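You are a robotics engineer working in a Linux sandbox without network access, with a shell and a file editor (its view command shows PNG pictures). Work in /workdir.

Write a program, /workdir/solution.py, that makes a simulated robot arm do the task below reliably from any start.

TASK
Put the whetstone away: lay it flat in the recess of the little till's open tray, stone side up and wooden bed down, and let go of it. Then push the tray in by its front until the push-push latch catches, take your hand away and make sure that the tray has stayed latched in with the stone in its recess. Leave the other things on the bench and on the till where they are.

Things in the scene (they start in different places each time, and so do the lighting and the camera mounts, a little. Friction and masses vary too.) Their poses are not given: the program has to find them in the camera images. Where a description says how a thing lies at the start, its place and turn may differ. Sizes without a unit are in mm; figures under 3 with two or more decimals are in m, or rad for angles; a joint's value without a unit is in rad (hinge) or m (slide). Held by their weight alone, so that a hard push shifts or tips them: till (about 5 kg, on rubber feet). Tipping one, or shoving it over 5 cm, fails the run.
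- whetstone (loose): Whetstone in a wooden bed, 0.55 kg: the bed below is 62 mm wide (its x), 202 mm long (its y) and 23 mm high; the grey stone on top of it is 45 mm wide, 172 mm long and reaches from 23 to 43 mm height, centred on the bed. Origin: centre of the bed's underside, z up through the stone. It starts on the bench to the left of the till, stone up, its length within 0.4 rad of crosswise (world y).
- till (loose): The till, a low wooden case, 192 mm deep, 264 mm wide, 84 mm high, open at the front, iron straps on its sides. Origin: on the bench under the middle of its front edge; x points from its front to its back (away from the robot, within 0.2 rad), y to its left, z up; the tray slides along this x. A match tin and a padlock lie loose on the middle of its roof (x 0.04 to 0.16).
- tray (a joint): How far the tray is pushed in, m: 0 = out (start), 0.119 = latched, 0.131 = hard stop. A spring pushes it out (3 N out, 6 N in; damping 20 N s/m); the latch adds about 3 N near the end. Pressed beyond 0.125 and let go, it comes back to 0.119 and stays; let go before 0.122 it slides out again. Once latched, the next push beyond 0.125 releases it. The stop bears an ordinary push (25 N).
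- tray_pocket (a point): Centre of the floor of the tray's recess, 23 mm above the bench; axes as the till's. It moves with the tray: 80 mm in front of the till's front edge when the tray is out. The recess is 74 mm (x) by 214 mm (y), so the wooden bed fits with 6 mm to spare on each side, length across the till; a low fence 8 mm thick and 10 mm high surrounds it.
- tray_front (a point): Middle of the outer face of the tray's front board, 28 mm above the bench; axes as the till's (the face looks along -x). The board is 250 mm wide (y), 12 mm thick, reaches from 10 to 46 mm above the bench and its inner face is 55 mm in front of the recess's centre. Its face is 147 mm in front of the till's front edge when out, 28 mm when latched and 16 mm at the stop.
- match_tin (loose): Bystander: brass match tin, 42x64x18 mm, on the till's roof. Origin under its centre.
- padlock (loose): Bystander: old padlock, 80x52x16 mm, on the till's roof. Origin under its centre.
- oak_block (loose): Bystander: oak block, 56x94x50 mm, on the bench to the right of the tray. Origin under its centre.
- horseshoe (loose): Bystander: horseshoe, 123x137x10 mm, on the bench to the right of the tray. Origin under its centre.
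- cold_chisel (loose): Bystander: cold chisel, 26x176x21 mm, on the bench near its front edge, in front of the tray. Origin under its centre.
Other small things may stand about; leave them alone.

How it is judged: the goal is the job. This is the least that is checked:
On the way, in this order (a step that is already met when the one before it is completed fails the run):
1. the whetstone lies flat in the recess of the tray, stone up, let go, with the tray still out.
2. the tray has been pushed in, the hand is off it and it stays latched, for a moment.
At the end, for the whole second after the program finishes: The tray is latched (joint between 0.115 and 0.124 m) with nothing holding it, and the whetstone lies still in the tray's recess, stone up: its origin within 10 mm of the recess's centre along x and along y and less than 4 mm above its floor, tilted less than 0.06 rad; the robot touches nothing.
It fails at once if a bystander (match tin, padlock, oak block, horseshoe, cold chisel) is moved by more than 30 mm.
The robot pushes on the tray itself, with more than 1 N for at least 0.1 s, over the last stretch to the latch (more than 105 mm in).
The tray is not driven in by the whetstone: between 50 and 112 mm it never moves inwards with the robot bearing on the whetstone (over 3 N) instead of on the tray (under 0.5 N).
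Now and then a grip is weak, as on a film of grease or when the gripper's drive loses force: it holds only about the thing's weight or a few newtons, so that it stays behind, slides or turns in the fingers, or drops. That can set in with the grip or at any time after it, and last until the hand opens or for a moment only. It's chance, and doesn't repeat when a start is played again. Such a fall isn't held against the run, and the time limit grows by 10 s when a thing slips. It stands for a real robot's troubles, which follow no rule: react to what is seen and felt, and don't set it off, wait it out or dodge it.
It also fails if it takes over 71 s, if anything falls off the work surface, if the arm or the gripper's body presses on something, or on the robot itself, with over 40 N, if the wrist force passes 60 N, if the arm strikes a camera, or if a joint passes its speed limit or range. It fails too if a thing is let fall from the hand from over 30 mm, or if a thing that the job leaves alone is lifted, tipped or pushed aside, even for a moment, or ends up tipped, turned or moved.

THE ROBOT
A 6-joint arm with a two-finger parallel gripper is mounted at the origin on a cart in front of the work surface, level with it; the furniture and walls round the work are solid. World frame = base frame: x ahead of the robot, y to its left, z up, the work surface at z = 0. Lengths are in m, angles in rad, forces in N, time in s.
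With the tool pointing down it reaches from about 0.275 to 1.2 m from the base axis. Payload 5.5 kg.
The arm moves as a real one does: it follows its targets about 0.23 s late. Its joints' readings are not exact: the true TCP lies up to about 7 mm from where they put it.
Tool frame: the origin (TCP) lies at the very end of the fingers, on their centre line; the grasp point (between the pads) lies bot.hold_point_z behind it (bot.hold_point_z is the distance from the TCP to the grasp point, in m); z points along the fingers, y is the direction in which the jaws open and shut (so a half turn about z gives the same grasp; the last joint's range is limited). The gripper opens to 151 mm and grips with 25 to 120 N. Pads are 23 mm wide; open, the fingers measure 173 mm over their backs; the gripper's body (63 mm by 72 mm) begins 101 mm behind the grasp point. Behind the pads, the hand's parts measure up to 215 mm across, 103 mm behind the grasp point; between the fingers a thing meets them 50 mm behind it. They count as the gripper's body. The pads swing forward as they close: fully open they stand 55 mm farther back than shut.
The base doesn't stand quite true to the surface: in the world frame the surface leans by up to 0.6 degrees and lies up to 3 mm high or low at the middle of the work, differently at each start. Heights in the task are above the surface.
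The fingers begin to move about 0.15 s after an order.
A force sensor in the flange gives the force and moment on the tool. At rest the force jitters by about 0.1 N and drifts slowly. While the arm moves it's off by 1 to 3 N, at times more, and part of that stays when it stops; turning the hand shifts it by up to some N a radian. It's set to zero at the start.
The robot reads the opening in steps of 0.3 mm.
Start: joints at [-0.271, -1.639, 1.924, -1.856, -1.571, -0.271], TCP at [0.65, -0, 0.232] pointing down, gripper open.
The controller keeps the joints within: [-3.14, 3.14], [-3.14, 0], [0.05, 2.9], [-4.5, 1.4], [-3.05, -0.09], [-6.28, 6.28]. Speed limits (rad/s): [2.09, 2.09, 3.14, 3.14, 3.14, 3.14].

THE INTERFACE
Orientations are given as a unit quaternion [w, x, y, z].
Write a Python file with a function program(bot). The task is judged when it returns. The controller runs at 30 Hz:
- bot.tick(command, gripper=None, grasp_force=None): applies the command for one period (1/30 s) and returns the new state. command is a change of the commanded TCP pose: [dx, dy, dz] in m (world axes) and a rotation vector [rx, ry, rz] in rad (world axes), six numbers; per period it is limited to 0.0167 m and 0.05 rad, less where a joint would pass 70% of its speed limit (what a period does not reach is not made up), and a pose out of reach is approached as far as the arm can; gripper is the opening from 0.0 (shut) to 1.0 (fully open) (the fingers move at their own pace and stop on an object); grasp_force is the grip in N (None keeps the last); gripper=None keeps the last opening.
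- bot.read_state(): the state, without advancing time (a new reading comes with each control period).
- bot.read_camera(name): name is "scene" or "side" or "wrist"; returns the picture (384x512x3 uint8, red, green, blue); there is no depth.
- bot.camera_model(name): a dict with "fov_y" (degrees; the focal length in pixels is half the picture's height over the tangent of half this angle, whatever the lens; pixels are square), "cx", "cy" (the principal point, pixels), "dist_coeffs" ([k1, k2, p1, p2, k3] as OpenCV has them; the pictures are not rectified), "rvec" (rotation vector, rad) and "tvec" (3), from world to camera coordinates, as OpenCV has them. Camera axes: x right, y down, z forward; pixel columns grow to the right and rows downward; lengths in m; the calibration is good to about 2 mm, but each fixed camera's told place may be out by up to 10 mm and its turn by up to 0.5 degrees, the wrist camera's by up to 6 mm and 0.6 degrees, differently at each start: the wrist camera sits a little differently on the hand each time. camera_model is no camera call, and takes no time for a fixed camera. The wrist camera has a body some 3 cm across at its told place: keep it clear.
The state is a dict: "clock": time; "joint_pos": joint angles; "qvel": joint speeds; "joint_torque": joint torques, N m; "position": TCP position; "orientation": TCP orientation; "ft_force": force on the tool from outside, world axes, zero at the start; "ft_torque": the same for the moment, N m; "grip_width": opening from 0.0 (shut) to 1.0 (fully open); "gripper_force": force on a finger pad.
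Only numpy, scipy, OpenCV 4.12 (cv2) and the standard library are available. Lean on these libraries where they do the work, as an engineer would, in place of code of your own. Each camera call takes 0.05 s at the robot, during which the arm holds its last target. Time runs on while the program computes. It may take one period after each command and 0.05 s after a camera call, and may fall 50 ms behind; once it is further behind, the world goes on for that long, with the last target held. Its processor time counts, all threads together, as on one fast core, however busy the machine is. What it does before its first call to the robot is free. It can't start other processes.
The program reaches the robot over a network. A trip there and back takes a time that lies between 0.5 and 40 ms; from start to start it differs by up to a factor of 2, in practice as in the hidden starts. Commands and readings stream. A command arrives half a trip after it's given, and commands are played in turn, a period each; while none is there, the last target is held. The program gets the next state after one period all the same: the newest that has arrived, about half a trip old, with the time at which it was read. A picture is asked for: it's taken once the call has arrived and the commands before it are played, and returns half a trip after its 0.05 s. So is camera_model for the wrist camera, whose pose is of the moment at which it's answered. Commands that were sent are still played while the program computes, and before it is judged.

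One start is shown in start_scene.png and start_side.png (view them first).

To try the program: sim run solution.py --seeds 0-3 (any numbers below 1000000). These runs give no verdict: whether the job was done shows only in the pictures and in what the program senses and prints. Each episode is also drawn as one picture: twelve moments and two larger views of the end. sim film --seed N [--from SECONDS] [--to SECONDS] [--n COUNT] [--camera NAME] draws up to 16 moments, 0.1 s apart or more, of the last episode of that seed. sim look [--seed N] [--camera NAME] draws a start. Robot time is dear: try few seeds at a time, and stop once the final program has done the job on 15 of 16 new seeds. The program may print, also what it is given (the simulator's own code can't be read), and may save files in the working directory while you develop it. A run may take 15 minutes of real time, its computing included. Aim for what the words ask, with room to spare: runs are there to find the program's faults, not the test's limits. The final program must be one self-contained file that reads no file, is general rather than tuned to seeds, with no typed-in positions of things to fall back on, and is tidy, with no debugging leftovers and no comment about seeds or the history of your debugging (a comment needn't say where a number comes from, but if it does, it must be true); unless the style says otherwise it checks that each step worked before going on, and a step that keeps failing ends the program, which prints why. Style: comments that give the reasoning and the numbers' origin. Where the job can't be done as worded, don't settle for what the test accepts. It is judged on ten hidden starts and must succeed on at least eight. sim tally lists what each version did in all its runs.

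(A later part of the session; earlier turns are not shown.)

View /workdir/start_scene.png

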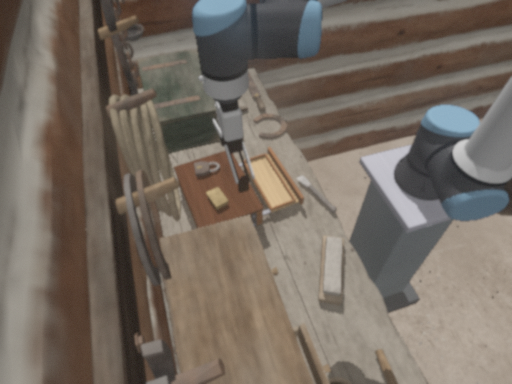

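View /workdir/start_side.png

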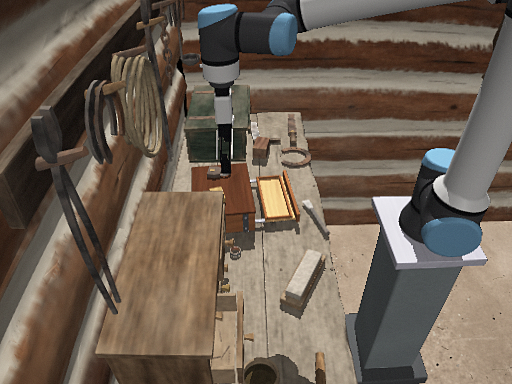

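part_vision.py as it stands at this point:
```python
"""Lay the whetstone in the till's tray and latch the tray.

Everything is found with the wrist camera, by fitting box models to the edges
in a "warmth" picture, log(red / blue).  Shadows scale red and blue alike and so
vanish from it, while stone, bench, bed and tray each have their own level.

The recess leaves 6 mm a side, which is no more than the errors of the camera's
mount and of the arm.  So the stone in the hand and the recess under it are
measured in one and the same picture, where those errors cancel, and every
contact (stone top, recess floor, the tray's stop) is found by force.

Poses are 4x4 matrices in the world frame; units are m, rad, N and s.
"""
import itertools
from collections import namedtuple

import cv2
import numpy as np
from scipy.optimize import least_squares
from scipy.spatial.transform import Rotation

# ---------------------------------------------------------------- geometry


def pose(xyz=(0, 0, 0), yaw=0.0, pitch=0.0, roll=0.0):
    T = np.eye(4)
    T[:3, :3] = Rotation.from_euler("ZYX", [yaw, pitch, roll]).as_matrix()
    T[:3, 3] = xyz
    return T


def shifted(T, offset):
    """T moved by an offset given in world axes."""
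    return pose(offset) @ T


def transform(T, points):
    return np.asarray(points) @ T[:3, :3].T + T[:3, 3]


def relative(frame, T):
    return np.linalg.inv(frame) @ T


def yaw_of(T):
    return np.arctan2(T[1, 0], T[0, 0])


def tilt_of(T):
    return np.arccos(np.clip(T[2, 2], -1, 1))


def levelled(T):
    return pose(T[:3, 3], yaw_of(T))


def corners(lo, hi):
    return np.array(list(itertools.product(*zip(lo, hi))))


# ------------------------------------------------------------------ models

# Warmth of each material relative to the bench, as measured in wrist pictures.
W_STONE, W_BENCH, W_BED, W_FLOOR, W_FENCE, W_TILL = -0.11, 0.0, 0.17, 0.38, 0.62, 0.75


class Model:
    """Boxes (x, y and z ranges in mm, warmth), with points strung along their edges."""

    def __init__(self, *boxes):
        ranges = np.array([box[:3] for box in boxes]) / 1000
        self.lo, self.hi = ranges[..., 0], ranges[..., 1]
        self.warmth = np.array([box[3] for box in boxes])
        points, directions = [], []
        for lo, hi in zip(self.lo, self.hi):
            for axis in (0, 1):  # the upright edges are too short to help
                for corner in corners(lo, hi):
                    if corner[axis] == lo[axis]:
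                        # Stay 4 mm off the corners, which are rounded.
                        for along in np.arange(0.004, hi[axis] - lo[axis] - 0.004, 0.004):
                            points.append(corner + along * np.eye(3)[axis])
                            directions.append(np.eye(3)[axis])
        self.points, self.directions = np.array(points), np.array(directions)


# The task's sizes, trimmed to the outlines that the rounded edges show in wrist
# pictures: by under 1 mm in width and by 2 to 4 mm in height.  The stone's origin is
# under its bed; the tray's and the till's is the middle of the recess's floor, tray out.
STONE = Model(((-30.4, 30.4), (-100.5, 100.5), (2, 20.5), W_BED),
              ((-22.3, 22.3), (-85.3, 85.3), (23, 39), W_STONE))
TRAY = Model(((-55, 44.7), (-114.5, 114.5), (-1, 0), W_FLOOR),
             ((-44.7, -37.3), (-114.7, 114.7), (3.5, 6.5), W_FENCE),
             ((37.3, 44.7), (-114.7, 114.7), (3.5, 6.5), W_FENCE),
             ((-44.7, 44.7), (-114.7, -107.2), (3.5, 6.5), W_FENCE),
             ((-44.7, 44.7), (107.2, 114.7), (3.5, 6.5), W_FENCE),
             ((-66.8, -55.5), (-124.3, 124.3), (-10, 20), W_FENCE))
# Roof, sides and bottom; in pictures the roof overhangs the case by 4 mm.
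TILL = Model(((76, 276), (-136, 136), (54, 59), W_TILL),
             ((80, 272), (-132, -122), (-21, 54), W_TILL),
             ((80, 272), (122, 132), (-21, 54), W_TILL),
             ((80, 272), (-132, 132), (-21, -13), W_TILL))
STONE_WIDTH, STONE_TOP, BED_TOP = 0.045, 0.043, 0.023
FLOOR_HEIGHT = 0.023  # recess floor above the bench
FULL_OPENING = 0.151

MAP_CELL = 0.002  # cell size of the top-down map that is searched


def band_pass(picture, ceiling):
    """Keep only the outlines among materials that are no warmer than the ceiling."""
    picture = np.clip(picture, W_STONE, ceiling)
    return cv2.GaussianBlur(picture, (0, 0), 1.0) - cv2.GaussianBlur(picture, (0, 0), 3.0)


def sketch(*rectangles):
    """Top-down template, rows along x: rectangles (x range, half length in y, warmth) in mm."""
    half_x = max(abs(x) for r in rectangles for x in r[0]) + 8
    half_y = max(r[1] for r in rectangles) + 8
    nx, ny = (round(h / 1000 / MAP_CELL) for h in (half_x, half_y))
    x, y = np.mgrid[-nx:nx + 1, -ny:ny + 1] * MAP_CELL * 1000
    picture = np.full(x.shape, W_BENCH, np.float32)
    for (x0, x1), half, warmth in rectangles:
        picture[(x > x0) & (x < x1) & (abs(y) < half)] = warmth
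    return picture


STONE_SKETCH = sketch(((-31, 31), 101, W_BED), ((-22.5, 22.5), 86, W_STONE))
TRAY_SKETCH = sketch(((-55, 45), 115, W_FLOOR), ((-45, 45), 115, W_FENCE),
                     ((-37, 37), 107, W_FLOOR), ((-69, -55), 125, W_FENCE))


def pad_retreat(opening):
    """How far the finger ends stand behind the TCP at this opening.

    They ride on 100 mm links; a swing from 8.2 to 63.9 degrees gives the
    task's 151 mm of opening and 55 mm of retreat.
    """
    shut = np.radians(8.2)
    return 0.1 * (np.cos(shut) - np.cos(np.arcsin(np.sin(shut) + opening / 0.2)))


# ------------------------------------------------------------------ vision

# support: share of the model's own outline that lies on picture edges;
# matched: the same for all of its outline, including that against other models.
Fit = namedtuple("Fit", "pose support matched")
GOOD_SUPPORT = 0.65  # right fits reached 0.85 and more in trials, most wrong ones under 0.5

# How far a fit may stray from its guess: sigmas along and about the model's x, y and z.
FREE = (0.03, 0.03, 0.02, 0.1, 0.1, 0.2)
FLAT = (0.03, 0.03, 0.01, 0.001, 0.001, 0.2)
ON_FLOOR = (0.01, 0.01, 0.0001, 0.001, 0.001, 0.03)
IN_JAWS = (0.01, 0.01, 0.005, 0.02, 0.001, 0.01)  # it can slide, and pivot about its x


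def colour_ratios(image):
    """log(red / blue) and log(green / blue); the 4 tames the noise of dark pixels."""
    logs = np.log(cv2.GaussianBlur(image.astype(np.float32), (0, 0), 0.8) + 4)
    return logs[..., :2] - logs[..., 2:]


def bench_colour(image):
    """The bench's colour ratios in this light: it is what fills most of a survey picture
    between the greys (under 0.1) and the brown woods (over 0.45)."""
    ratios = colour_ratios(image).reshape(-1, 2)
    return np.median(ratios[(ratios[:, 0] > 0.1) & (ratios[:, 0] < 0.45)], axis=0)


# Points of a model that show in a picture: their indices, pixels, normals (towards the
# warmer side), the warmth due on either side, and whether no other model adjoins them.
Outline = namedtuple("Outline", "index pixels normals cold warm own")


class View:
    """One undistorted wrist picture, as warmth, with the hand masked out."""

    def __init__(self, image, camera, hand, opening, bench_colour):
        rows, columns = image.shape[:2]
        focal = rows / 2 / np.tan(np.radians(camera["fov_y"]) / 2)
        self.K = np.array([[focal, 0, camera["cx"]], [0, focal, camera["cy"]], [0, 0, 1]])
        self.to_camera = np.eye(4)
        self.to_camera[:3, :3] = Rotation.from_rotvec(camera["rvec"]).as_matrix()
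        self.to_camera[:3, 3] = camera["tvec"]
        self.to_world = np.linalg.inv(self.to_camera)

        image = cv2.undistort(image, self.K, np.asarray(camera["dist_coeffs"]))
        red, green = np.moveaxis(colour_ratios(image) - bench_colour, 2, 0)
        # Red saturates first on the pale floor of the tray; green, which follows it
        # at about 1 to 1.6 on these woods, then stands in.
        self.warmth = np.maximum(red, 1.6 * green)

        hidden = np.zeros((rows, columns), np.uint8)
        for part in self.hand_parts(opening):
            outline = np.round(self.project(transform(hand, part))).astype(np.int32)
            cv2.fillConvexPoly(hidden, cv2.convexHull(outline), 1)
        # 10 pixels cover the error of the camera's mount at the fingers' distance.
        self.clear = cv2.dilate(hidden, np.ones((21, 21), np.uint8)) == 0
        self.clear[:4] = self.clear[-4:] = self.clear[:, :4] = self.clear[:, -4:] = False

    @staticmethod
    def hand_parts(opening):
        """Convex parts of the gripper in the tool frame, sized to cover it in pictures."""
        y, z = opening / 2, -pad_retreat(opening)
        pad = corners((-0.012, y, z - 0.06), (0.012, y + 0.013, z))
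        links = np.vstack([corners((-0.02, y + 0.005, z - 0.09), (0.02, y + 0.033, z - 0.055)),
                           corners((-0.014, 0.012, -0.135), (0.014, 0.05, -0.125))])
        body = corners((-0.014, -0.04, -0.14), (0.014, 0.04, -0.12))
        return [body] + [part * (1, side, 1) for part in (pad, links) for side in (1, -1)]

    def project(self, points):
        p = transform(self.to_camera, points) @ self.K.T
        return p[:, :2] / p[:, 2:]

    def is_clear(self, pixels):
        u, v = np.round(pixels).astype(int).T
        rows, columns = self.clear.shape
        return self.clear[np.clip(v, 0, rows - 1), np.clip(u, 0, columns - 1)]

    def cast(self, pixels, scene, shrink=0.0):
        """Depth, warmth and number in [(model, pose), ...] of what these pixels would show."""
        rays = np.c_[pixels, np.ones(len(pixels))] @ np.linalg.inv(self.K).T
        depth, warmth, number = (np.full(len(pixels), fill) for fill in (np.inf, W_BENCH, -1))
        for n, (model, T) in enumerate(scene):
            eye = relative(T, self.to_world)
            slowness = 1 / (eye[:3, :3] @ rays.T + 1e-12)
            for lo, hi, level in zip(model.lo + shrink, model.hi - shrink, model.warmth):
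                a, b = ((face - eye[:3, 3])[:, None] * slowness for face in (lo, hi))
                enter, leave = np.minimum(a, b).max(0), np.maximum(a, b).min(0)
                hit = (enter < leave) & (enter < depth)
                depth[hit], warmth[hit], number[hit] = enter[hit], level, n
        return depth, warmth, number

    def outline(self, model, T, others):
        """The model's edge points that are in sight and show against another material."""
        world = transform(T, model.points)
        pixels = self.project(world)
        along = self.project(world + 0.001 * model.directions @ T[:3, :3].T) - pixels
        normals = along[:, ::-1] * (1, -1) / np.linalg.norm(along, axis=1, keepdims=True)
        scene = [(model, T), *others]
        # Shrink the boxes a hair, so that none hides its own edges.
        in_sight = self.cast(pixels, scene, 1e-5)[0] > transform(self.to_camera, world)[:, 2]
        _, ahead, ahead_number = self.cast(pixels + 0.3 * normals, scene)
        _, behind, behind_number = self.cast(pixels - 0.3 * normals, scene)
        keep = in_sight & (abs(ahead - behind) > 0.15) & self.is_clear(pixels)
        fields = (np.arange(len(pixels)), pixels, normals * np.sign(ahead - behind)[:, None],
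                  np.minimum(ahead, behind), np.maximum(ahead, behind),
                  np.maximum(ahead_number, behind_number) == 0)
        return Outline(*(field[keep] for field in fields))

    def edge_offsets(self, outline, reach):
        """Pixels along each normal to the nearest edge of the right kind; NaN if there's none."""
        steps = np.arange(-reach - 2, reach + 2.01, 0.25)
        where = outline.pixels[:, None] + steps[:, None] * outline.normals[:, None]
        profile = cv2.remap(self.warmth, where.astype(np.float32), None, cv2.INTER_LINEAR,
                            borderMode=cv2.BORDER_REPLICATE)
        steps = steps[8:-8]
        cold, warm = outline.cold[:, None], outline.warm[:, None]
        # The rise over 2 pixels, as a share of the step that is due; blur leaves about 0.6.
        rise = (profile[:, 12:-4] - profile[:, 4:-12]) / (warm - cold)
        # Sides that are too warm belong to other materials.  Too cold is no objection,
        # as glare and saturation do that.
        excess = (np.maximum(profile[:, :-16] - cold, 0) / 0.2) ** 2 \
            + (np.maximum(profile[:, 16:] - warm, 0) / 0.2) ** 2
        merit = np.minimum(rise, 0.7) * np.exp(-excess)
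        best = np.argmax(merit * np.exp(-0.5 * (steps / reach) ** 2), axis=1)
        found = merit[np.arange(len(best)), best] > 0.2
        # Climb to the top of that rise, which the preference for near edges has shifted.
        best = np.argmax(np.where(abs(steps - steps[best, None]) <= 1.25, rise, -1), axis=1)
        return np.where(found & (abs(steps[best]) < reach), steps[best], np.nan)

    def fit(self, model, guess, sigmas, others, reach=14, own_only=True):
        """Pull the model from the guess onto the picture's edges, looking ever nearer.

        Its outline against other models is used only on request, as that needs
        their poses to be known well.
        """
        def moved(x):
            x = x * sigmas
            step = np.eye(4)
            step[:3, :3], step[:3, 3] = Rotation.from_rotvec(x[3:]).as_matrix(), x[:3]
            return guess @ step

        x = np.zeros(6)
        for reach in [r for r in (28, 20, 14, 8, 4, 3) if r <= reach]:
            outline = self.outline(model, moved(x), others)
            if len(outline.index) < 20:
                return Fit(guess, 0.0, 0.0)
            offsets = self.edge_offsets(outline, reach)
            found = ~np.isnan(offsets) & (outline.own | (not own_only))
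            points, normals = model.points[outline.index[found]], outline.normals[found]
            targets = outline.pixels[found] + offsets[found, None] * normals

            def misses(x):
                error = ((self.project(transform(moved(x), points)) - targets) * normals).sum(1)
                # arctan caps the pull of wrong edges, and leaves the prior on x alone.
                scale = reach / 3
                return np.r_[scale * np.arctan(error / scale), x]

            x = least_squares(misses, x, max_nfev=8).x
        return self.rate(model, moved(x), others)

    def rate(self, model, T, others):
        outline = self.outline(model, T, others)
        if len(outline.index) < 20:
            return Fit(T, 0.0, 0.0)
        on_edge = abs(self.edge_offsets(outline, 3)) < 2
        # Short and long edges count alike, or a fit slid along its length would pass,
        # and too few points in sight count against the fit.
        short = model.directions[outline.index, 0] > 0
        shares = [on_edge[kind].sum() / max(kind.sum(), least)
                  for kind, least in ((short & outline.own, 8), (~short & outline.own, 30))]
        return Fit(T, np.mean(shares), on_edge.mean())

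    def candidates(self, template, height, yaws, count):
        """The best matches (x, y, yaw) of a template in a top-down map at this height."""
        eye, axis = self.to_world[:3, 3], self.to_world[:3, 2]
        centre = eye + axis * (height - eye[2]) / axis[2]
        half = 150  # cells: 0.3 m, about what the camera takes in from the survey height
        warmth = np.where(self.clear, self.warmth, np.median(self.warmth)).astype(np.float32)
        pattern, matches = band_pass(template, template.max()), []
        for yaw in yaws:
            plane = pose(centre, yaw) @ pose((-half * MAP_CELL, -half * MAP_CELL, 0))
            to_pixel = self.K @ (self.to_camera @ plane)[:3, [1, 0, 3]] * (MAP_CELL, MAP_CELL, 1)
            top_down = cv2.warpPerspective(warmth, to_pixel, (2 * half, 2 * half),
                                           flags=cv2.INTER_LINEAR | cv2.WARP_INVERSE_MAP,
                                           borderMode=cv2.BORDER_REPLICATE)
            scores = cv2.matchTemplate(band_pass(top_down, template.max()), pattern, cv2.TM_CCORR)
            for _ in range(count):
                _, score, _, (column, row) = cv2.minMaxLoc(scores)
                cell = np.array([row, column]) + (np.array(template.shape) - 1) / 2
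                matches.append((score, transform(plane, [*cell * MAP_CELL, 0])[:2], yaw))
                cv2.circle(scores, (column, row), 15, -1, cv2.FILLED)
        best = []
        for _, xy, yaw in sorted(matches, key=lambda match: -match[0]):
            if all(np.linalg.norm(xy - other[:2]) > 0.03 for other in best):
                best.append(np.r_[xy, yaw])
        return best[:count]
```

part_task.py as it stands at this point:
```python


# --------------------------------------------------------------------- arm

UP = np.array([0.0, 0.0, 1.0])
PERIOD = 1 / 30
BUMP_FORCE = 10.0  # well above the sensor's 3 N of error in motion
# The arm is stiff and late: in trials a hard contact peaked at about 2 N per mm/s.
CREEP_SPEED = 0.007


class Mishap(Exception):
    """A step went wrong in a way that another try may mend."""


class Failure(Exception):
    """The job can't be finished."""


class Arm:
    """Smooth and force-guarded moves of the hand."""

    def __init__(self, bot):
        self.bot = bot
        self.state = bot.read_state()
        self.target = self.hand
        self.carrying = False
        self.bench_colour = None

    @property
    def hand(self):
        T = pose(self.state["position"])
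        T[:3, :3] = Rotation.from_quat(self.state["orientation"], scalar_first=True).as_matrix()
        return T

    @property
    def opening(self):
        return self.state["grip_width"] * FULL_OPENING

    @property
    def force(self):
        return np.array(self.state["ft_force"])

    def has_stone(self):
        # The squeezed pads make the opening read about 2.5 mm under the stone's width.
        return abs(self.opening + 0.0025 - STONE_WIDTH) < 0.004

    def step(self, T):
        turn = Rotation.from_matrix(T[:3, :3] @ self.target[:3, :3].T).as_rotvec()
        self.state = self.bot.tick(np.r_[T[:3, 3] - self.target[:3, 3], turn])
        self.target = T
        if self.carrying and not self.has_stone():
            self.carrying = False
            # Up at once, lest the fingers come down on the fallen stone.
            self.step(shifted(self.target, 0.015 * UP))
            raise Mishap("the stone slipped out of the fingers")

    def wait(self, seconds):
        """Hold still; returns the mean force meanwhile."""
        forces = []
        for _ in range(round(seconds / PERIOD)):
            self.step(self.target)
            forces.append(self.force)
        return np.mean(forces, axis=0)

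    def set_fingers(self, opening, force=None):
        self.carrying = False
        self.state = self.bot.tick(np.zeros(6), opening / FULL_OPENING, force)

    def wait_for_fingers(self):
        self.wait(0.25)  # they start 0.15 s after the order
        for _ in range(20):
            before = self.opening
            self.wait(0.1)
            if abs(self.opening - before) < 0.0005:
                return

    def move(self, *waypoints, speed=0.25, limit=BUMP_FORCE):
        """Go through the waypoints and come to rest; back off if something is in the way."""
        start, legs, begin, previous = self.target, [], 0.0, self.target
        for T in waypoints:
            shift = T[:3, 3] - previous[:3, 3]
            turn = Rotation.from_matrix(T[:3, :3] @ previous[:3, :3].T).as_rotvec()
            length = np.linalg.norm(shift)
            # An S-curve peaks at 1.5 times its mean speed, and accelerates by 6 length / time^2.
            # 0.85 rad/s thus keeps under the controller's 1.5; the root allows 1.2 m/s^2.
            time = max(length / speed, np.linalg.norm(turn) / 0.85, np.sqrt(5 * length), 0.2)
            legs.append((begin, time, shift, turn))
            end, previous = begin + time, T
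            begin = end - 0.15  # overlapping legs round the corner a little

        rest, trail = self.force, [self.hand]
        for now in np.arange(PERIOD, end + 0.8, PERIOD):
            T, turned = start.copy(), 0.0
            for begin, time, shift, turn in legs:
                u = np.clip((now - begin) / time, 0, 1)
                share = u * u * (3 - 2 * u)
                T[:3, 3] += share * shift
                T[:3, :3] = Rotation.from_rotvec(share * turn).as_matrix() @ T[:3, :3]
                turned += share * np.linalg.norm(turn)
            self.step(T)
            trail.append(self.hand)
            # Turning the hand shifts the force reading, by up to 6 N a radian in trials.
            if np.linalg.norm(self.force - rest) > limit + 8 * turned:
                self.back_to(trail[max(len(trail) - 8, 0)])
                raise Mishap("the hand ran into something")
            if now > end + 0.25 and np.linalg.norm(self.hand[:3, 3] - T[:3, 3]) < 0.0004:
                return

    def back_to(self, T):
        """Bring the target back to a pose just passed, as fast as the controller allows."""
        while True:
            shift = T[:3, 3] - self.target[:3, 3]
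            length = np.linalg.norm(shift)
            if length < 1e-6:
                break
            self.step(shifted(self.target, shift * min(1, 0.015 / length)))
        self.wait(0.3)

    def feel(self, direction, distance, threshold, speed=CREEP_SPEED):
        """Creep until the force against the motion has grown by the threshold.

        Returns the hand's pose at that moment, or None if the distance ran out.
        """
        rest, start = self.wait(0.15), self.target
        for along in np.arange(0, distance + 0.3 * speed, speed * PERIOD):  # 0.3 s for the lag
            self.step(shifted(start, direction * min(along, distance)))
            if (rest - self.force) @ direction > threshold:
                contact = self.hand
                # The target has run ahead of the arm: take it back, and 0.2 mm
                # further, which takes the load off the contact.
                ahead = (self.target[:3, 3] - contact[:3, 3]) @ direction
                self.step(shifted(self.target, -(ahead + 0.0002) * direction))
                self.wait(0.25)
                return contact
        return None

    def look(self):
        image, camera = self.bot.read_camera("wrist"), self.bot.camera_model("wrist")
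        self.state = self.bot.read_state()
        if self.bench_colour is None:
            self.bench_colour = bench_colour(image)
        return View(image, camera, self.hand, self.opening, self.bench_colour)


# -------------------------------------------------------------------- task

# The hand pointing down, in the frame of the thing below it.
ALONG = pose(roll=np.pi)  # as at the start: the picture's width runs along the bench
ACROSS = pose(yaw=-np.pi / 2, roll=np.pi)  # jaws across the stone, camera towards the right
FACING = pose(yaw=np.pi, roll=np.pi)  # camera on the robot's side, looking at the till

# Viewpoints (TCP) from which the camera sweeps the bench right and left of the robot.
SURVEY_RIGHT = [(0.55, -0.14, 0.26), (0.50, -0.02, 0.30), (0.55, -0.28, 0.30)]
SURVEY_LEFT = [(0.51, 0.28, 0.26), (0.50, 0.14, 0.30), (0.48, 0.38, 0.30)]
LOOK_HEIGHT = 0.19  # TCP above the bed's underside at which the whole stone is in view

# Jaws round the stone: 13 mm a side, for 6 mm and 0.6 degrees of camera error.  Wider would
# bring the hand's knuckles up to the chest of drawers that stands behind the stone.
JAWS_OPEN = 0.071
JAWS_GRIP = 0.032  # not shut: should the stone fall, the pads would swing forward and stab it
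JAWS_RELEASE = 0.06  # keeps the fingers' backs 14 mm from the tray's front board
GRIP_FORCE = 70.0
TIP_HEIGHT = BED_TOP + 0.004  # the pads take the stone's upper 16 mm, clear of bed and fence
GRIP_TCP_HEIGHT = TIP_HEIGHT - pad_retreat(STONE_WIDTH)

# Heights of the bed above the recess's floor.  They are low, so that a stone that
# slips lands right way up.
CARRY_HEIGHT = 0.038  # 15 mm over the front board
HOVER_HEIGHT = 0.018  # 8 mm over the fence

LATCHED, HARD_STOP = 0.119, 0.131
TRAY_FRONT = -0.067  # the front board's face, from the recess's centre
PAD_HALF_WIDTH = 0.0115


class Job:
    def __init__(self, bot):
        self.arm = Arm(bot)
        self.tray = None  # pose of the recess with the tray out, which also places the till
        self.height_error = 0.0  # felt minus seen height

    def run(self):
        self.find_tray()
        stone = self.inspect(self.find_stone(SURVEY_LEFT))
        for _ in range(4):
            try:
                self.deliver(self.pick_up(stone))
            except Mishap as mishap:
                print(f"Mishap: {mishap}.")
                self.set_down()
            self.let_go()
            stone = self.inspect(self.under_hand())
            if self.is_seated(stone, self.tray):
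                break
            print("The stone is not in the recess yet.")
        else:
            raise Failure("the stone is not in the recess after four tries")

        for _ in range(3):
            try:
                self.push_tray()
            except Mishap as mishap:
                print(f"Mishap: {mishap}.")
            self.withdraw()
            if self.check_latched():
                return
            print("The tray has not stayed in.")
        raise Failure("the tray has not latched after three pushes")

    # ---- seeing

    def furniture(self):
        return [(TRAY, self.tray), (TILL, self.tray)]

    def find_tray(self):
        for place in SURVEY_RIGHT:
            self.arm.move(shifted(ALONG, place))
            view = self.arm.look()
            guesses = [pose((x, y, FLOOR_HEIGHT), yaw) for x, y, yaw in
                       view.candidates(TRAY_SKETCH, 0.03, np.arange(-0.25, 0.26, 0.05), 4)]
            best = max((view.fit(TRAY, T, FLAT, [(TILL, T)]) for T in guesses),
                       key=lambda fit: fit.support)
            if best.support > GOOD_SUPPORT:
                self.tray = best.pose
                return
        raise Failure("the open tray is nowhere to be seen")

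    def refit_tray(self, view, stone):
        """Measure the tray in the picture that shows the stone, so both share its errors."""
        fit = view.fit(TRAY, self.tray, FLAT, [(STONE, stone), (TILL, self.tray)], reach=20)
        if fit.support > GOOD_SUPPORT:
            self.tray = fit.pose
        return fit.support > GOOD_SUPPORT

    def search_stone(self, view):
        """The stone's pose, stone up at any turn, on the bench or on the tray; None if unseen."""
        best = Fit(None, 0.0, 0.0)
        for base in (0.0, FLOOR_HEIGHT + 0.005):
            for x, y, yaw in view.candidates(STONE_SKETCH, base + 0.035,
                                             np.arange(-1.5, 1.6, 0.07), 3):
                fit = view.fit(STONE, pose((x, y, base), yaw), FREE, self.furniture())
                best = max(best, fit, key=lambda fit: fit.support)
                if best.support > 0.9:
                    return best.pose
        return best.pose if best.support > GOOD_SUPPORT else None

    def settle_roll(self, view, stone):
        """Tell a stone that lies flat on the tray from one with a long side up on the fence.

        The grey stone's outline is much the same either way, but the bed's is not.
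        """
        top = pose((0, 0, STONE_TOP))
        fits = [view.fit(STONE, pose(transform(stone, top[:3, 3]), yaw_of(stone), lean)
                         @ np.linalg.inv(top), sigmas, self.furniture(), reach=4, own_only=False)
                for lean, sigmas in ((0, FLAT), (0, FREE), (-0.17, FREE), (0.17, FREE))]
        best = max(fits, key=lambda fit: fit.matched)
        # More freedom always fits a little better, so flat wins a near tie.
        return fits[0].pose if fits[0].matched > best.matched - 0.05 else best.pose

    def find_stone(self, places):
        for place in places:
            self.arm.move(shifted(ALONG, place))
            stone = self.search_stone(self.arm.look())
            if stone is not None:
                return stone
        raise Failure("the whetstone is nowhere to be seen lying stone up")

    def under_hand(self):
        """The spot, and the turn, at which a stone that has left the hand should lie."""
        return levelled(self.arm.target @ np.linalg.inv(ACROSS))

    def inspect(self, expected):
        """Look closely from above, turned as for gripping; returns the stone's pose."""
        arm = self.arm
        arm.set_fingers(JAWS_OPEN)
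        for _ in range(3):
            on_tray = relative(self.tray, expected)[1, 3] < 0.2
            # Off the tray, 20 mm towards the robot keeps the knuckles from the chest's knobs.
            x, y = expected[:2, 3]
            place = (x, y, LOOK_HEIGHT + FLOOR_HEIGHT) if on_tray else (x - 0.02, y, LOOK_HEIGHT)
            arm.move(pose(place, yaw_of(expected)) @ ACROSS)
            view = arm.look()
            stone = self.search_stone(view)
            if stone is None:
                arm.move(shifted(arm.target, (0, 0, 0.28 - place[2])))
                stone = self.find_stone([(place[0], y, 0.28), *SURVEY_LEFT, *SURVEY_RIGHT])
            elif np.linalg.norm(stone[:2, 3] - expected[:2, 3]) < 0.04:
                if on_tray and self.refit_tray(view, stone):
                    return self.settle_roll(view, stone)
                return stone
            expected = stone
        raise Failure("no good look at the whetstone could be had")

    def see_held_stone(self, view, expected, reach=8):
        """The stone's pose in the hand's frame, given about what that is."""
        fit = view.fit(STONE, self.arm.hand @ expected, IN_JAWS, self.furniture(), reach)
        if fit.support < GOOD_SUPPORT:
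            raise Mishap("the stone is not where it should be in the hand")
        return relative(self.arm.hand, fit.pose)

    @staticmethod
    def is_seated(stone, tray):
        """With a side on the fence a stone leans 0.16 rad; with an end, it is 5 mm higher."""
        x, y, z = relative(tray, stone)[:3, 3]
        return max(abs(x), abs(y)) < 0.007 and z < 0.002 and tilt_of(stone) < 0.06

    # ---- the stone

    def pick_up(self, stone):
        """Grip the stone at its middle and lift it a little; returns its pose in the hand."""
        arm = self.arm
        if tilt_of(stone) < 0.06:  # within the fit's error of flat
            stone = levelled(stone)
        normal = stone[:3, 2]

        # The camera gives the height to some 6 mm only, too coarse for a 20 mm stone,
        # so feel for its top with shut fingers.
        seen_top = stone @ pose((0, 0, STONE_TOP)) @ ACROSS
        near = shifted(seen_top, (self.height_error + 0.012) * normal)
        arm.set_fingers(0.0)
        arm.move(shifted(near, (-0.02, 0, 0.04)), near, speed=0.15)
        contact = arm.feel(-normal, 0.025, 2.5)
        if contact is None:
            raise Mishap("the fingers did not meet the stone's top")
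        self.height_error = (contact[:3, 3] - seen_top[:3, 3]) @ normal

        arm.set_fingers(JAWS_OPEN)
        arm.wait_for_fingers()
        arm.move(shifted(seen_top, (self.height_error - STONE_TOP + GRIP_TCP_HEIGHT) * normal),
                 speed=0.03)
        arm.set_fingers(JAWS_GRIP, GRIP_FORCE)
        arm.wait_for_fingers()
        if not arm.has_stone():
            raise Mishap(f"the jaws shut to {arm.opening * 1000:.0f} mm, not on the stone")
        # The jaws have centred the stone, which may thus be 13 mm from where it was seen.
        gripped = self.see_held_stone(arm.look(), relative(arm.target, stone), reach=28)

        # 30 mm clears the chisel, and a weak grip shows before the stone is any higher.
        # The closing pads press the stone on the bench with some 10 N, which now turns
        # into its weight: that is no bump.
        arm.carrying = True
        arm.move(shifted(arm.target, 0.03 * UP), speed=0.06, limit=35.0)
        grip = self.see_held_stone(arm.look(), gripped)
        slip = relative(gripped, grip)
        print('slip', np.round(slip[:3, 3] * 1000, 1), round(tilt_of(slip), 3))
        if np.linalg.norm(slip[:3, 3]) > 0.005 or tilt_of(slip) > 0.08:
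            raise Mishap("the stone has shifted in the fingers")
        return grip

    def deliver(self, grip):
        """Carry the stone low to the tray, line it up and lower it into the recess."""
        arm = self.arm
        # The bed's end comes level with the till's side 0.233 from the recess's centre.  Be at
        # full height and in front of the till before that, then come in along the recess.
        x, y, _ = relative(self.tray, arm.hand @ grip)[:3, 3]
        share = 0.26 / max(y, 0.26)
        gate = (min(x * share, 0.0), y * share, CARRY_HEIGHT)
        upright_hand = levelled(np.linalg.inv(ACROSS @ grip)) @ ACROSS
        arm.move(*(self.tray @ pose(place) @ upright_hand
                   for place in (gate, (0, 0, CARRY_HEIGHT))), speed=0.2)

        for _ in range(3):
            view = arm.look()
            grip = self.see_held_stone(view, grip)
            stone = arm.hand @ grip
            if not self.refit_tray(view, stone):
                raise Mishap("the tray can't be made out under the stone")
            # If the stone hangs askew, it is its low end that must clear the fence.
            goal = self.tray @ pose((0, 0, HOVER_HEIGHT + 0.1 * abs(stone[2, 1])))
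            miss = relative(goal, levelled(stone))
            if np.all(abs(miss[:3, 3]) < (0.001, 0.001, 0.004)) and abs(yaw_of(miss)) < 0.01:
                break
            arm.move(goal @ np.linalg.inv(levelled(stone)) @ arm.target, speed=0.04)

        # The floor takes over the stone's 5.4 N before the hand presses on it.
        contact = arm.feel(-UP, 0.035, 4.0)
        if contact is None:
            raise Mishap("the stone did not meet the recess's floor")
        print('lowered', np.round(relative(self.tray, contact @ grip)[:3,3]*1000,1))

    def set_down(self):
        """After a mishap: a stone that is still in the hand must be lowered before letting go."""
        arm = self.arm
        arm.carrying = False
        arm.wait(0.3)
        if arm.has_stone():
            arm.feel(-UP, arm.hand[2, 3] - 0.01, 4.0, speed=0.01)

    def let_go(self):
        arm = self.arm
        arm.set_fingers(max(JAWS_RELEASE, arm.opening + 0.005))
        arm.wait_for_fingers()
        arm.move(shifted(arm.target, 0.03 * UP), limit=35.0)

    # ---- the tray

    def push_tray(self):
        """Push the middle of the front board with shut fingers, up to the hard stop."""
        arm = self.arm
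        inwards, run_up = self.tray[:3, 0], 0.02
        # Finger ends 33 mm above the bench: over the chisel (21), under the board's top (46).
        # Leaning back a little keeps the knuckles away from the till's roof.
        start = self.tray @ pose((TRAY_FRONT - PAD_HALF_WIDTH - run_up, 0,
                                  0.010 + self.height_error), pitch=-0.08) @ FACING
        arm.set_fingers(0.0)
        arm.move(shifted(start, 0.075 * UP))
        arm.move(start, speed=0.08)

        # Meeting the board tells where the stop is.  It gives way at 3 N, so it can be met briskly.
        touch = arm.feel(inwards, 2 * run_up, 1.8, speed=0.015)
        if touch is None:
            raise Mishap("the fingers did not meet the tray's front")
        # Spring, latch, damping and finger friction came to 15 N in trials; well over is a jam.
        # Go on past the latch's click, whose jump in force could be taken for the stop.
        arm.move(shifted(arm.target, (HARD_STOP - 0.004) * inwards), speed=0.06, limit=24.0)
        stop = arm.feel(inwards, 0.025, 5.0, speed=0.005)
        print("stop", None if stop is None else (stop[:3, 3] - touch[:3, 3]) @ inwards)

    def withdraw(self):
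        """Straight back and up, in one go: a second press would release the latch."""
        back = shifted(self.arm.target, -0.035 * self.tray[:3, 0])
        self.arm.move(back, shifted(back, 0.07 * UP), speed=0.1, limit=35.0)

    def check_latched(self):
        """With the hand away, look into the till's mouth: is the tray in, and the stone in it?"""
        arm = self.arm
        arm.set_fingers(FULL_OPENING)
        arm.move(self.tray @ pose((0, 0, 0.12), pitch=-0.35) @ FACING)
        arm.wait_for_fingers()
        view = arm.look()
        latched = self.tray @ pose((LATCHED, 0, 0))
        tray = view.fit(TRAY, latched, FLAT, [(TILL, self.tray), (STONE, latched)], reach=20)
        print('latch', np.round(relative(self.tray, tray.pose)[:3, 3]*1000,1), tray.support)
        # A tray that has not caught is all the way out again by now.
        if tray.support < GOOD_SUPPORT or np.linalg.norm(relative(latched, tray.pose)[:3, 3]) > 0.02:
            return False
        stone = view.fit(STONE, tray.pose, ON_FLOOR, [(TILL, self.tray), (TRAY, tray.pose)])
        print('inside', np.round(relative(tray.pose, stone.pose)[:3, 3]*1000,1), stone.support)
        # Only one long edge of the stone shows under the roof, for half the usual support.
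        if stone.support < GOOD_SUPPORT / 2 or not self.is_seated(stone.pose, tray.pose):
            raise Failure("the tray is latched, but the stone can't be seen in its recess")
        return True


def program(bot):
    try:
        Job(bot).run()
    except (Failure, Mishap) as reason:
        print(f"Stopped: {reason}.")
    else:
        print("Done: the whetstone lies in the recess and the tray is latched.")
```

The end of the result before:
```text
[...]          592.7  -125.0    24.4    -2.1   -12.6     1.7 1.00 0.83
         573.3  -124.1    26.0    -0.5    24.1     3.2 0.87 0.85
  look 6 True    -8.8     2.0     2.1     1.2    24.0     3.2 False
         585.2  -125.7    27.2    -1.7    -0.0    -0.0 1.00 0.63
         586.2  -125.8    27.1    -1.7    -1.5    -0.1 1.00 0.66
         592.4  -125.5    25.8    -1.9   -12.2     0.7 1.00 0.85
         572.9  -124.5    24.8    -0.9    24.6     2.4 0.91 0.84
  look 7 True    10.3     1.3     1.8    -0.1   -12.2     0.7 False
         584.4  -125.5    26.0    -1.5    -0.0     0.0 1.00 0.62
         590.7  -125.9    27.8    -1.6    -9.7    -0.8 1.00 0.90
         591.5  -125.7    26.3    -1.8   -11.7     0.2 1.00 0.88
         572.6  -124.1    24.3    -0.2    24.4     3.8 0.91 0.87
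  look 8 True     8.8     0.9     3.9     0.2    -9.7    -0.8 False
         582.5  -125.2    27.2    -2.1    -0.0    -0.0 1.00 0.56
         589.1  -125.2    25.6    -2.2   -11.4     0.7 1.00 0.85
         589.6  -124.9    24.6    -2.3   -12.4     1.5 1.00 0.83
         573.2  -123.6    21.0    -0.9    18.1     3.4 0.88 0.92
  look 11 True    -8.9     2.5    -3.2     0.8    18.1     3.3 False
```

```bash
cd /workdir; python3 - <<'E'
s=open('part_vision.py').read()
def rep(a,b):
    global s
    assert s.count(a)==1,a
    s=s.replace(a,b)
def between(a,b,new):
    global s
    i=s.index(a);j=s.index(b,i);s=s[:i]+new+s[j:]
rep("(-22.3, 22.3)","(-22.15, 22.15)")
rep("ON_FLOOR = (0.01, 0.01, 0.0001, 0.001, 0.001, 0.03)","ON_FLOOR = (0.02, 0.02, 0.0001, 0.001, 0.001, 0.03)\nSEESAW = (0.03, 0.03, 0.02, 0.1, 0.0005, 0.2)  # either end may be up, but not a side")
open('part_vision.py','w').write(s)
s=open('part_task.py').read()
between("        top = pose((0, 0, STONE_TOP))\n        fits","    def find_stone",'''        middle = transform(stone, (0, 0, STONE_TOP))
        ends = np.arcsin(stone[2, 1])
        flat, *others = [
            view.fit(STONE, pose(middle, yaw_of(stone), lean, rise) @ pose((0, 0, -STONE_TOP)),
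                     sigmas, self.furniture(), reach=4, own_only=False)
            for lean, rise, sigmas in ((0, 0, FLAT), (0, ends, SEESAW),
                                       (-FENCE_LEAN, ends, SEESAW), (FENCE_LEAN, ends, SEESAW))]
        best = max(others, key=lambda fit: fit.matched)
        # More freedom always fits a little better, so flat wins a near tie.
        if flat.matched > best.matched - 0.05:
            best = flat
        return best.pose if best.support > GOOD_SUPPORT else stone

''')
rep("\nLATCHED, HARD","FENCE_LEAN = 0.18  # of a bed with one side up on the 10 mm fence, 56 mm from its other side\n\nLATCHED, HARD")
rep("leans 0.16 rad; with an end, it is 5 mm higher","leans; with an end, its middle is 5 mm higher")
rep("z < 0.002 and","z < 0.0025 and")
between("        tray = view.fit(TRAY, latched","        stone = view.fit(STONE, tray.pose",'''        tray = view.fit(TRAY, latched, ON_FLOOR, [(TILL, self.tray), (STONE, latched)],
                        reach=20, own_only=False)
        print('latch', np.round(relative(self.tray, tray.pose)[:3, 3]*1000,1), tray[1:])
        # A tray that has not caught is all the way out again by now.  20 mm allows for
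        # the camera's error, which has turned round with the hand.
        if tray.matched < GOOD_SUPPORT or abs(relative(latched, tray.pose)[0, 3]) > 0.02:
            return False
''')
open('part_task.py','w').write(s)
E
cat part_vision.py part_task.py > sol.py; python3 t3.py | grep -v rel
```

```text
r2239530
  grip     4.0    -1.8   -16.9     0.2     0.0     0.9
  slip     0.0     0.1    -0.1    -0.0    -0.0     0.3
  slip    -0.2     0.1    -0.9     0.0    -0.0     0.4
  slip     0.0     0.1    -0.0     0.0    -0.0     0.2
         490.0  -131.3    29.9     6.6    -0.0    -0.0 1.00 1.00
         490.0  -131.8    31.2     6.5    -0.0    -2.0 1.00 1.00
         496.1  -130.7    29.9     6.6   -10.3    -0.6 0.97 0.61
         484.6  -131.0    25.0     7.2    10.3     2.0 1.00 0.60
  look 7 True     0.9    -1.6    -0.4    -0.3    -0.1     0.0 True
         605.5  -125.4    30.2     7.0     0.1    -0.0 0.91 0.95
latch [116.2  -9.6   0. ] (np.float64(0.9070197044334976), np.float64(0.9461538461538461))
inside [ 1.7 -0.   0. ] 0.5
True
r2240638
  grip    -0.1    -2.3   -23.4     0.3     0.0     0.6
  slip    -0.0     0.1     0.1    -0.0    -0.0     0.2
  slip    -0.2     0.2    -0.9     0.0    -0.0     0.5
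  slip     0.1     0.2     0.2    -0.1     0.0     0.4
         541.1  -179.3    25.9    -8.7    -0.0    -0.0 1.00 1.00
         541.1  -179.3    26.1    -8.7    -0.0    -0.5 1.00 1.00
         547.1  -179.5    24.1    -8.9   -10.3     1.5 1.00 0.61
         534.9  -177.3    21.7    -6.9    10.3     2.5 0.90 0.70
  look 7 True     0.7    -0.7    -1.9    -0.2    -0.1    -0.0 True
         658.6  -198.0    27.8    -8.1     0.0     0.0 0.96 0.98
latch [119.7  -1.7   0. ] (np.float64(0.9643640350877193), np.float64(0.9846153846153847))
inside [ 1. -0.  0.] 0.5
True
r2241394
  grip    -1.3    -1.4   -16.1     0.2     0.0     0.3
  slip    -0.0     0.1     0.1    -0.0    -0.0     0.2
  slip    -0.3    -0.1    -1.3    -0.1     0.0     0.5
  slip     0.0     0.2    -0.2    -0.1     0.0     0.2
         556.5  -125.7    32.3     1.1    -0.0     0.0 1.00 1.00
         556.5  -125.5    31.6     1.1    -0.0     0.6 1.00 1.00
         562.2  -125.2    32.4     1.1   -10.3     0.8 0.97 0.70
         550.7  -124.7    28.6     2.0    10.3     3.1 1.00 0.62
  look 7 True     1.4    -0.6    -0.8    -0.5    -0.0    -0.0 True
         676.6  -126.8    33.1     1.9     0.0     0.0 0.91 0.97
latch [121.4  -5.1   0. ] (np.float64(0.9115646258503401), np.float64(0.968503937007874))
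inside [ 2.6 -0.   0. ] 0.5
True
r2241978
  grip     0.9    -1.3   -16.4    -0.0     0.1     0.3
  slip    -0.0     0.1     0.2     0.0    -0.0     0.2
  slip    -0.2     0.1    -1.5    -0.1     0.0     0.3
  slip     0.0     0.2     0.3    -0.1     0.0     0.3
         464.4  -197.4    29.9    -4.4    -0.0     0.0 1.00 1.00
         464.4  -197.5    29.5    -4.4    -0.0    -0.4 1.00 1.00
         470.5  -197.9    29.8    -4.2   -10.3    -0.3 0.97 0.70
         456.2  -196.6    28.4    -4.2    10.3     0.7 0.51 0.52
  look 7 True     0.4    -1.4    -1.6    -0.1    -0.0     0.0 True
         579.1  -207.2    31.5    -4.1     0.0    -0.0 0.64 0.64
latch [115.4  -2.3   0. ] (np.float64(0.6375286041189931), np.float64(0.6417910447761194))
False
r2237347
  grip     3.9    -1.9   -17.2     0.2     0.0     0.8
  slip     0.0     0.0     0.2     0.0    -0.0     0.3
  slip    -0.2     0.3    -1.3     0.0    -0.0     0.3
  slip    -0.0    -0.0    -0.4     0.0    -0.0     0.2
         485.6  -131.9    29.5     7.3    -0.0    -0.0 1.00 0.93
         485.6  -132.3    30.5     7.2     0.0    -1.7 1.00 0.97
         491.8  -130.5    26.4     7.0   -10.3     1.4 0.97 0.57
         480.4  -131.7    24.4     7.6    10.3     2.0 0.93 0.73
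  look 7 True    -3.7    -1.7    -0.5     0.4    -0.0     0.0 True
         486.2  -131.7    30.4     7.1    -0.0    -0.0 1.00 1.00
         486.4  -132.5    32.7     7.3     0.0    -2.6 1.00 1.00
         490.3  -129.4    21.4     6.3   -10.3     2.9 0.90 0.80
         479.4  -131.7    26.2     7.4    10.3     0.9 1.00 0.67
  look 8 True    -3.5    -2.0     0.7     0.2    -0.1    -0.0 True
r2240774
  grip    -1.7    -1.7   -22.1     0.1     0.1     0.7
  slip     0.0     0.2     0.4     0.0    -0.0     0.5
  slip    -0.2     0.2    -1.5     0.0    -0.0     0.4
  grip    -5.9    -1.3   -25.0     0.1     5.8    -2.6
  slip     1.0    -0.9     7.1    -0.2    -0.0     0.5
         585.5  -125.6    28.5    -1.8    -0.0    -0.0 1.00 0.58
         585.5  -125.8    29.2    -1.7    -0.0    -1.1 1.00 0.58
         591.7  -126.0    27.9    -1.6   -10.3    -0.9 1.00 0.86
         579.5  -124.7    22.8    -0.8    10.3     1.9 0.93 0.59
  look 6 True     9.7     0.6     3.9     0.2   -10.4    -0.9 False
         585.2  -125.7    28.0    -1.7    -0.0    -0.0 1.00 0.63
         585.2  -125.8    28.1    -1.7    -0.0    -0.5 1.00 0.66
         591.6  -125.9    27.2    -1.6   -10.3    -0.2 1.00 0.88
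         576.1  -125.4    32.1    -2.1    10.3    -0.3 0.37 0.53
  look 7 True     9.5     1.0     3.2     0.1   -10.4    -0.2 False
         584.3  -125.5    26.5    -1.5    -0.0    -0.0 1.00 0.62
         584.3  -125.6    26.7    -1.5    -0.0    -0.3 1.00 0.62
         590.9  -125.8    27.5    -1.6   -10.3    -0.5 1.00 0.91
         575.6  -125.3    32.2    -1.9    10.3     0.3 0.38 0.53
  look 8 True     9.0     1.0     3.6     0.1   -10.4    -0.5 False
         582.5  -125.2    28.1    -2.1    -0.0    -0.0 1.00 0.56
         582.5  -125.3    28.1    -2.1    -0.0    -0.5 1.00 0.59
         588.7  -125.4    27.1    -2.0   -10.3    -0.2 1.00 0.87
         574.4  -123.5    20.4    -1.1    10.3     3.8 0.42 0.58
  look 11 True     6.7     1.1     2.9    -0.2   -10.4    -0.3 False
```

```bash
cd /workdir; python3 - <<'E'
s=open('part_task.py').read()
def rep(a,b):
    global s
    assert s.count(a)==1,a
    s=s.replace(a,b)
rep("latched, ON_FLOOR, [(TILL","latched, FLAT, [(TILL")
rep("20 mm allows for\n        # the camera's error, which has turned round with the hand.","25 mm allows for\n        # the camera's error, which has turned round with the hand, and for the slanting view.")
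rep("[0, 3]) > 0.02:","[0, 3]) > 0.025:")
open('part_task.py','w').write(s)
E
cat part_vision.py part_task.py > sol.py; python3 t3.py | grep -A2 latch
cat > mk.sh <<'E'
# mk.sh out [python expr for drop condition]
cat part_vision.py part_task.py part_dev.py > $1
if [ -n "$2" ]; then cat >> $1 <<F
_d={'t':None,'done':False}
def HOOK(s,c,g,f):
    j=getattr(s,'job',None)
    if j and _d['t'] is None and j.arm.carrying:
        x,y,z=relative(j.tray,j.arm.hand)[:3,3]; ev=s.ev[-1][1]; dt=s.st['clock']-s.ev[-1][0]
        if $2:
            _d['t']=s.st['clock']; print('INJECT',round(x,3),round(y,3),round(z,3)); return c,0.046/FULL_OPENING,f
    if _d['t'] is not None and not _d['done'] and s.st['clock']>_d['t']+0.3:
        _d['done']=True
        if g is None and j.arm.opening<0.05: return c,JAWS_GRIP/FULL_OPENING,f
    return c,g,f
F
fi
E
bash mk.sh dev.py; sim run dev.py --seeds 5; bash mk.sh drop1.py "ev=='deliver' and y<0.24"; sim run drop1.py --seeds 2
```

```text
latch [106.8  -4.7  12.7] (np.float64(0.7682555780933062), np.float64(0.8695652173913043))
inside [-0.8  0.  -0. ] 0.4878048780487805
True
--
latch [110.5   2.2  11.9] (np.float64(0.7055335968379447), np.float64(0.8759124087591241))
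inside [-1.5  0.  -0. ] 0.4878048780487805
True
--
latch [110.2   0.1  14.7] (np.float64(0.7241379310344828), np.float64(0.8823529411764706))
inside [-0.9  0.  -0. ] 0.4878048780487805
True
--
latch [111.9  -1.3   5.2] (np.float64(0.9496376811594203), np.float64(0.9712230215827338))
inside [ 0.1 -0.   0. ] 0.5
True
seed 5: ran (49.19 s, 0.97 s of it while the program computed)
  peaks (forces smoothed over 0.04 s; joint_speed as a share of its limit): {'wrist_N': 22.94, 'joint_speed': 0.41}
  printed:
         1.5 shot0 TRAY   588.7 -126.0   24.5   -1.7    0.0    0.0  s=1.00
         3.9 shot1 STONE  493.8  307.2    2.1   -5.4   -0.2    1.3  s=1.00
      3.9 inspect
         6.3 shot2 STONE  487.9  306.1    4.7   -5.6   -0.6   -1.0  s=0.99
      6.3 pick_up
        12.6 shot3 STONE  487.1  305.7    5.8   -5.5   -0.1    1.0  s=1.00
    Mishap: the stone slipped out of the fingers.
     13.2 set_down
     13.5 let_go
     14.8 inspect
        16.1 shot4 STONE  480.7  306.8    5.1   -5.7   -0.6   -0.6  s=1.00
    The stone is not in the recess yet.
     16.1 pick_up
        22.6 shot5 STONE  479.7  306.5    5.3   -5.7   -0.1    0.7  s=1.00
        23.9 shot6 STONE  478.4  306.3   34.5   -5.8    0.0    1.1  s=1.00
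    slip [0.1 0.1 0.5] 0.009
     23.9 deliver
        26.9 shot7 STONE  587.8 -125.0   60.0   -1.6    0.1    1.4  s=1.00
        26.9 shot7 TRAY   581.3 -126.5   22.7   -1.7    0.0    0.0  s=0.99
        28.2 shot8 STONE  581.4 -126.6   43.9   -1.7    0.1    1.3  s=1.00
        28.2 shot8 TRAY   581.1 -126.4   22.6   -1.7    0.0    0.0  s=0.98
    lowered [ 0.4 -0.2  2.2]
     31.6 let_go
     32.9 inspect
        34.3 shot9 STONE  581.7 -127.3   23.7   -1.8    1.4   -0.2  s=1.00
        34.3 shot9 TRAY   582.2 -126.1   23.9   -1.7    0.0    0.0  s=0.97
        34.3 shot9 STONE  582.8 -126.6   22.8   -1.9   -0.0    0.0  s=1.00
        34.3 shot9 STONE  582.8 -126.3   21.6   -1.9   -0.0    1.0  s=1.00
        34.3 shot9 STONE  589.0 -127.1   23.9   -1.6  -10.3   -0.5  s=0.94
        34.3 shot9 STONE  576.1 -125.8   21.4   -1.1   10.3    1.6  s=1.00
     34.3 push_tray
    stop 0.1315415027560494
     46.4 check_latched
        47.8 shot10 TRAY   688.9 -128.9   38.3   -2.0    0.0    0.0  s=0.70
    latch [106.6   0.4  14.5] (np.float64(0.6973581973581974), np.float64(0.8633093525179856))
    inside [-1.9  0.  -0. ] 0.4878048780487805
    Done: the whetstone lies in the recess and the tray is latched.
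    r2244935_441 herr 0.5
seed 5 drawn, picture: /workdir/pics/film_14_5.png
1 run
seed 2: ran (72.73 s, 1.93 s of it while the program computed)
  peaks (forces smoothed over 0.04 s; joint_speed as a share of its limit): {'wrist_N': 20.48, 'joint_speed': 0.42}
  printed:
         1.5 shot0 TRAY   536.1 -155.4   27.8   -8.8    0.0    0.0  s=0.99
         3.9 shot1 STONE  539.8  343.3    4.7   -0.2   -1.7    0.9  s=1.00
      3.9 inspect
         6.3 shot2 STONE  541.0  351.2    8.2   -0.3   -0.6   -0.7  s=1.00
      6.3 pick_up
        13.1 shot3 STONE  540.5  350.9    8.2   -0.2   -0.1    0.5  s=1.00
        14.4 shot4 STONE  539.0  350.6   31.8   -0.3    0.0    0.4  s=1.00
    slip [-0.2  0.  -5.1] 0.002
    Mishap: the stone has shifted in the fingers.
     14.4 set_down
     17.8 let_go
     19.0 inspect
        20.4 shot5 STONE  539.0  351.5    7.6   -0.4   -0.4   -0.5  s=1.00
    The stone is not in the recess yet.
     20.4 pick_up
        26.8 shot6 STONE  538.4  350.9    8.4   -0.4   -0.1    0.6  s=1.00
        28.1 shot7 STONE  537.1  350.5   36.1   -0.3    0.0    0.2  s=1.00
    slip [-0.1 -0.1 -1.1] 0.005
     28.1 deliver
    INJECT -0.034 0.235 0.058
    Mishap: the stone slipped out of the fingers.
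     30.3 set_down
     30.6 let_go
     31.9 inspect
        33.1 shot8 STONE  543.0   12.7   30.6    1.0    2.5  -11.2  s=0.98
        34.6 shot9 STONE  542.0   13.8   30.4    1.2    1.3  -11.9  s=0.64
        34.6 shot9 STONE  542.1   13.8   30.7    1.2    1.2  -11.9  s=0.63
        38.2 shot10 STONE  540.9    4.0   29.0    2.0   -0.4  -14.1  s=0.99
        40.5 shot11 STONE  542.0   14.1   29.9    0.9    1.1  -11.2  s=0.90
        40.5 shot11 STONE  542.0   14.2   30.0    0.9    1.1  -11.1  s=0.63
        40.5 shot11 TRAY   535.6 -145.2   26.2   -8.9    0.0    0.0  s=1.00
        40.5 shot11 STONE  542.7   21.1   32.5    0.9    0.0   -0.0  s=0.60
        40.5 shot11 STONE  542.5   14.0   30.6    1.1    0.0  -11.4  s=0.91
    The stone is not in the recess yet.
     40.5 pick_up
        47.8 shot12 STONE  541.8   14.0   27.8    1.1   -0.0  -11.2  s=1.00
        49.1 shot13 STONE  540.6   14.0   56.0    1.2    0.1  -11.3  s=0.98
    slip [-0.  -0.  -0.8] 0.002
     49.1 deliver
        51.0 shot14 STONE  535.3 -144.9   64.0   -8.9    0.1    0.3  s=1.00
        51.0 shot14 TRAY   537.6 -147.3   25.7   -8.8    0.0    0.0  s=1.00
        52.4 shot15 STONE  537.7 -147.3   44.1   -8.9    0.1    0.3  s=1.00
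        52.4 shot15 TRAY   537.5 -147.4   25.4   -8.8    0.0    0.0  s=1.00
    lowered [0.5 0.  4.4]
     55.1 let_go
     56.4 inspect
        57.8 shot16 STONE  537.4 -148.6   28.6   -8.4    0.9   -0.8  s=1.00
        57.8 shot16 TRAY   538.1 -146.9   27.3   -8.8    0.0    0.0  s=1.00
        57.8 shot16 STONE  538.2 -147.6   26.6   -8.4   -0.0    0.0  s=1.00
        57.8 shot16 STONE  538.2 -147.5   25.9   -8.4   -0.0    0.5  s=1.00
        57.8 shot16 STONE  543.7 -147.4   22.2   -9.0  -10.3    2.9  s=0.93
        57.8 shot16 STONE  532.2 -145.9   23.3   -8.0   10.3    2.6  s=1.00
     57.8 push_tray
    stop 0.13145662344671646
     69.9 check_latched
        71.3 shot17 TRAY   647.9 -160.3   47.6   -9.0    0.0    0.0  s=0.72
    latch [110.6   3.5  20.3] (np.float64(0.7155172413793103), np.float64(0.8731343283582089))
    inside [0. 0. 0.] 0.0
    Stopped: the tray is latched, but the stone can't be seen in its recess.
    r2246112_74 herr -5.7
seed 2 drawn, picture: /workdir/pics/film_15_2.png
1 run
```

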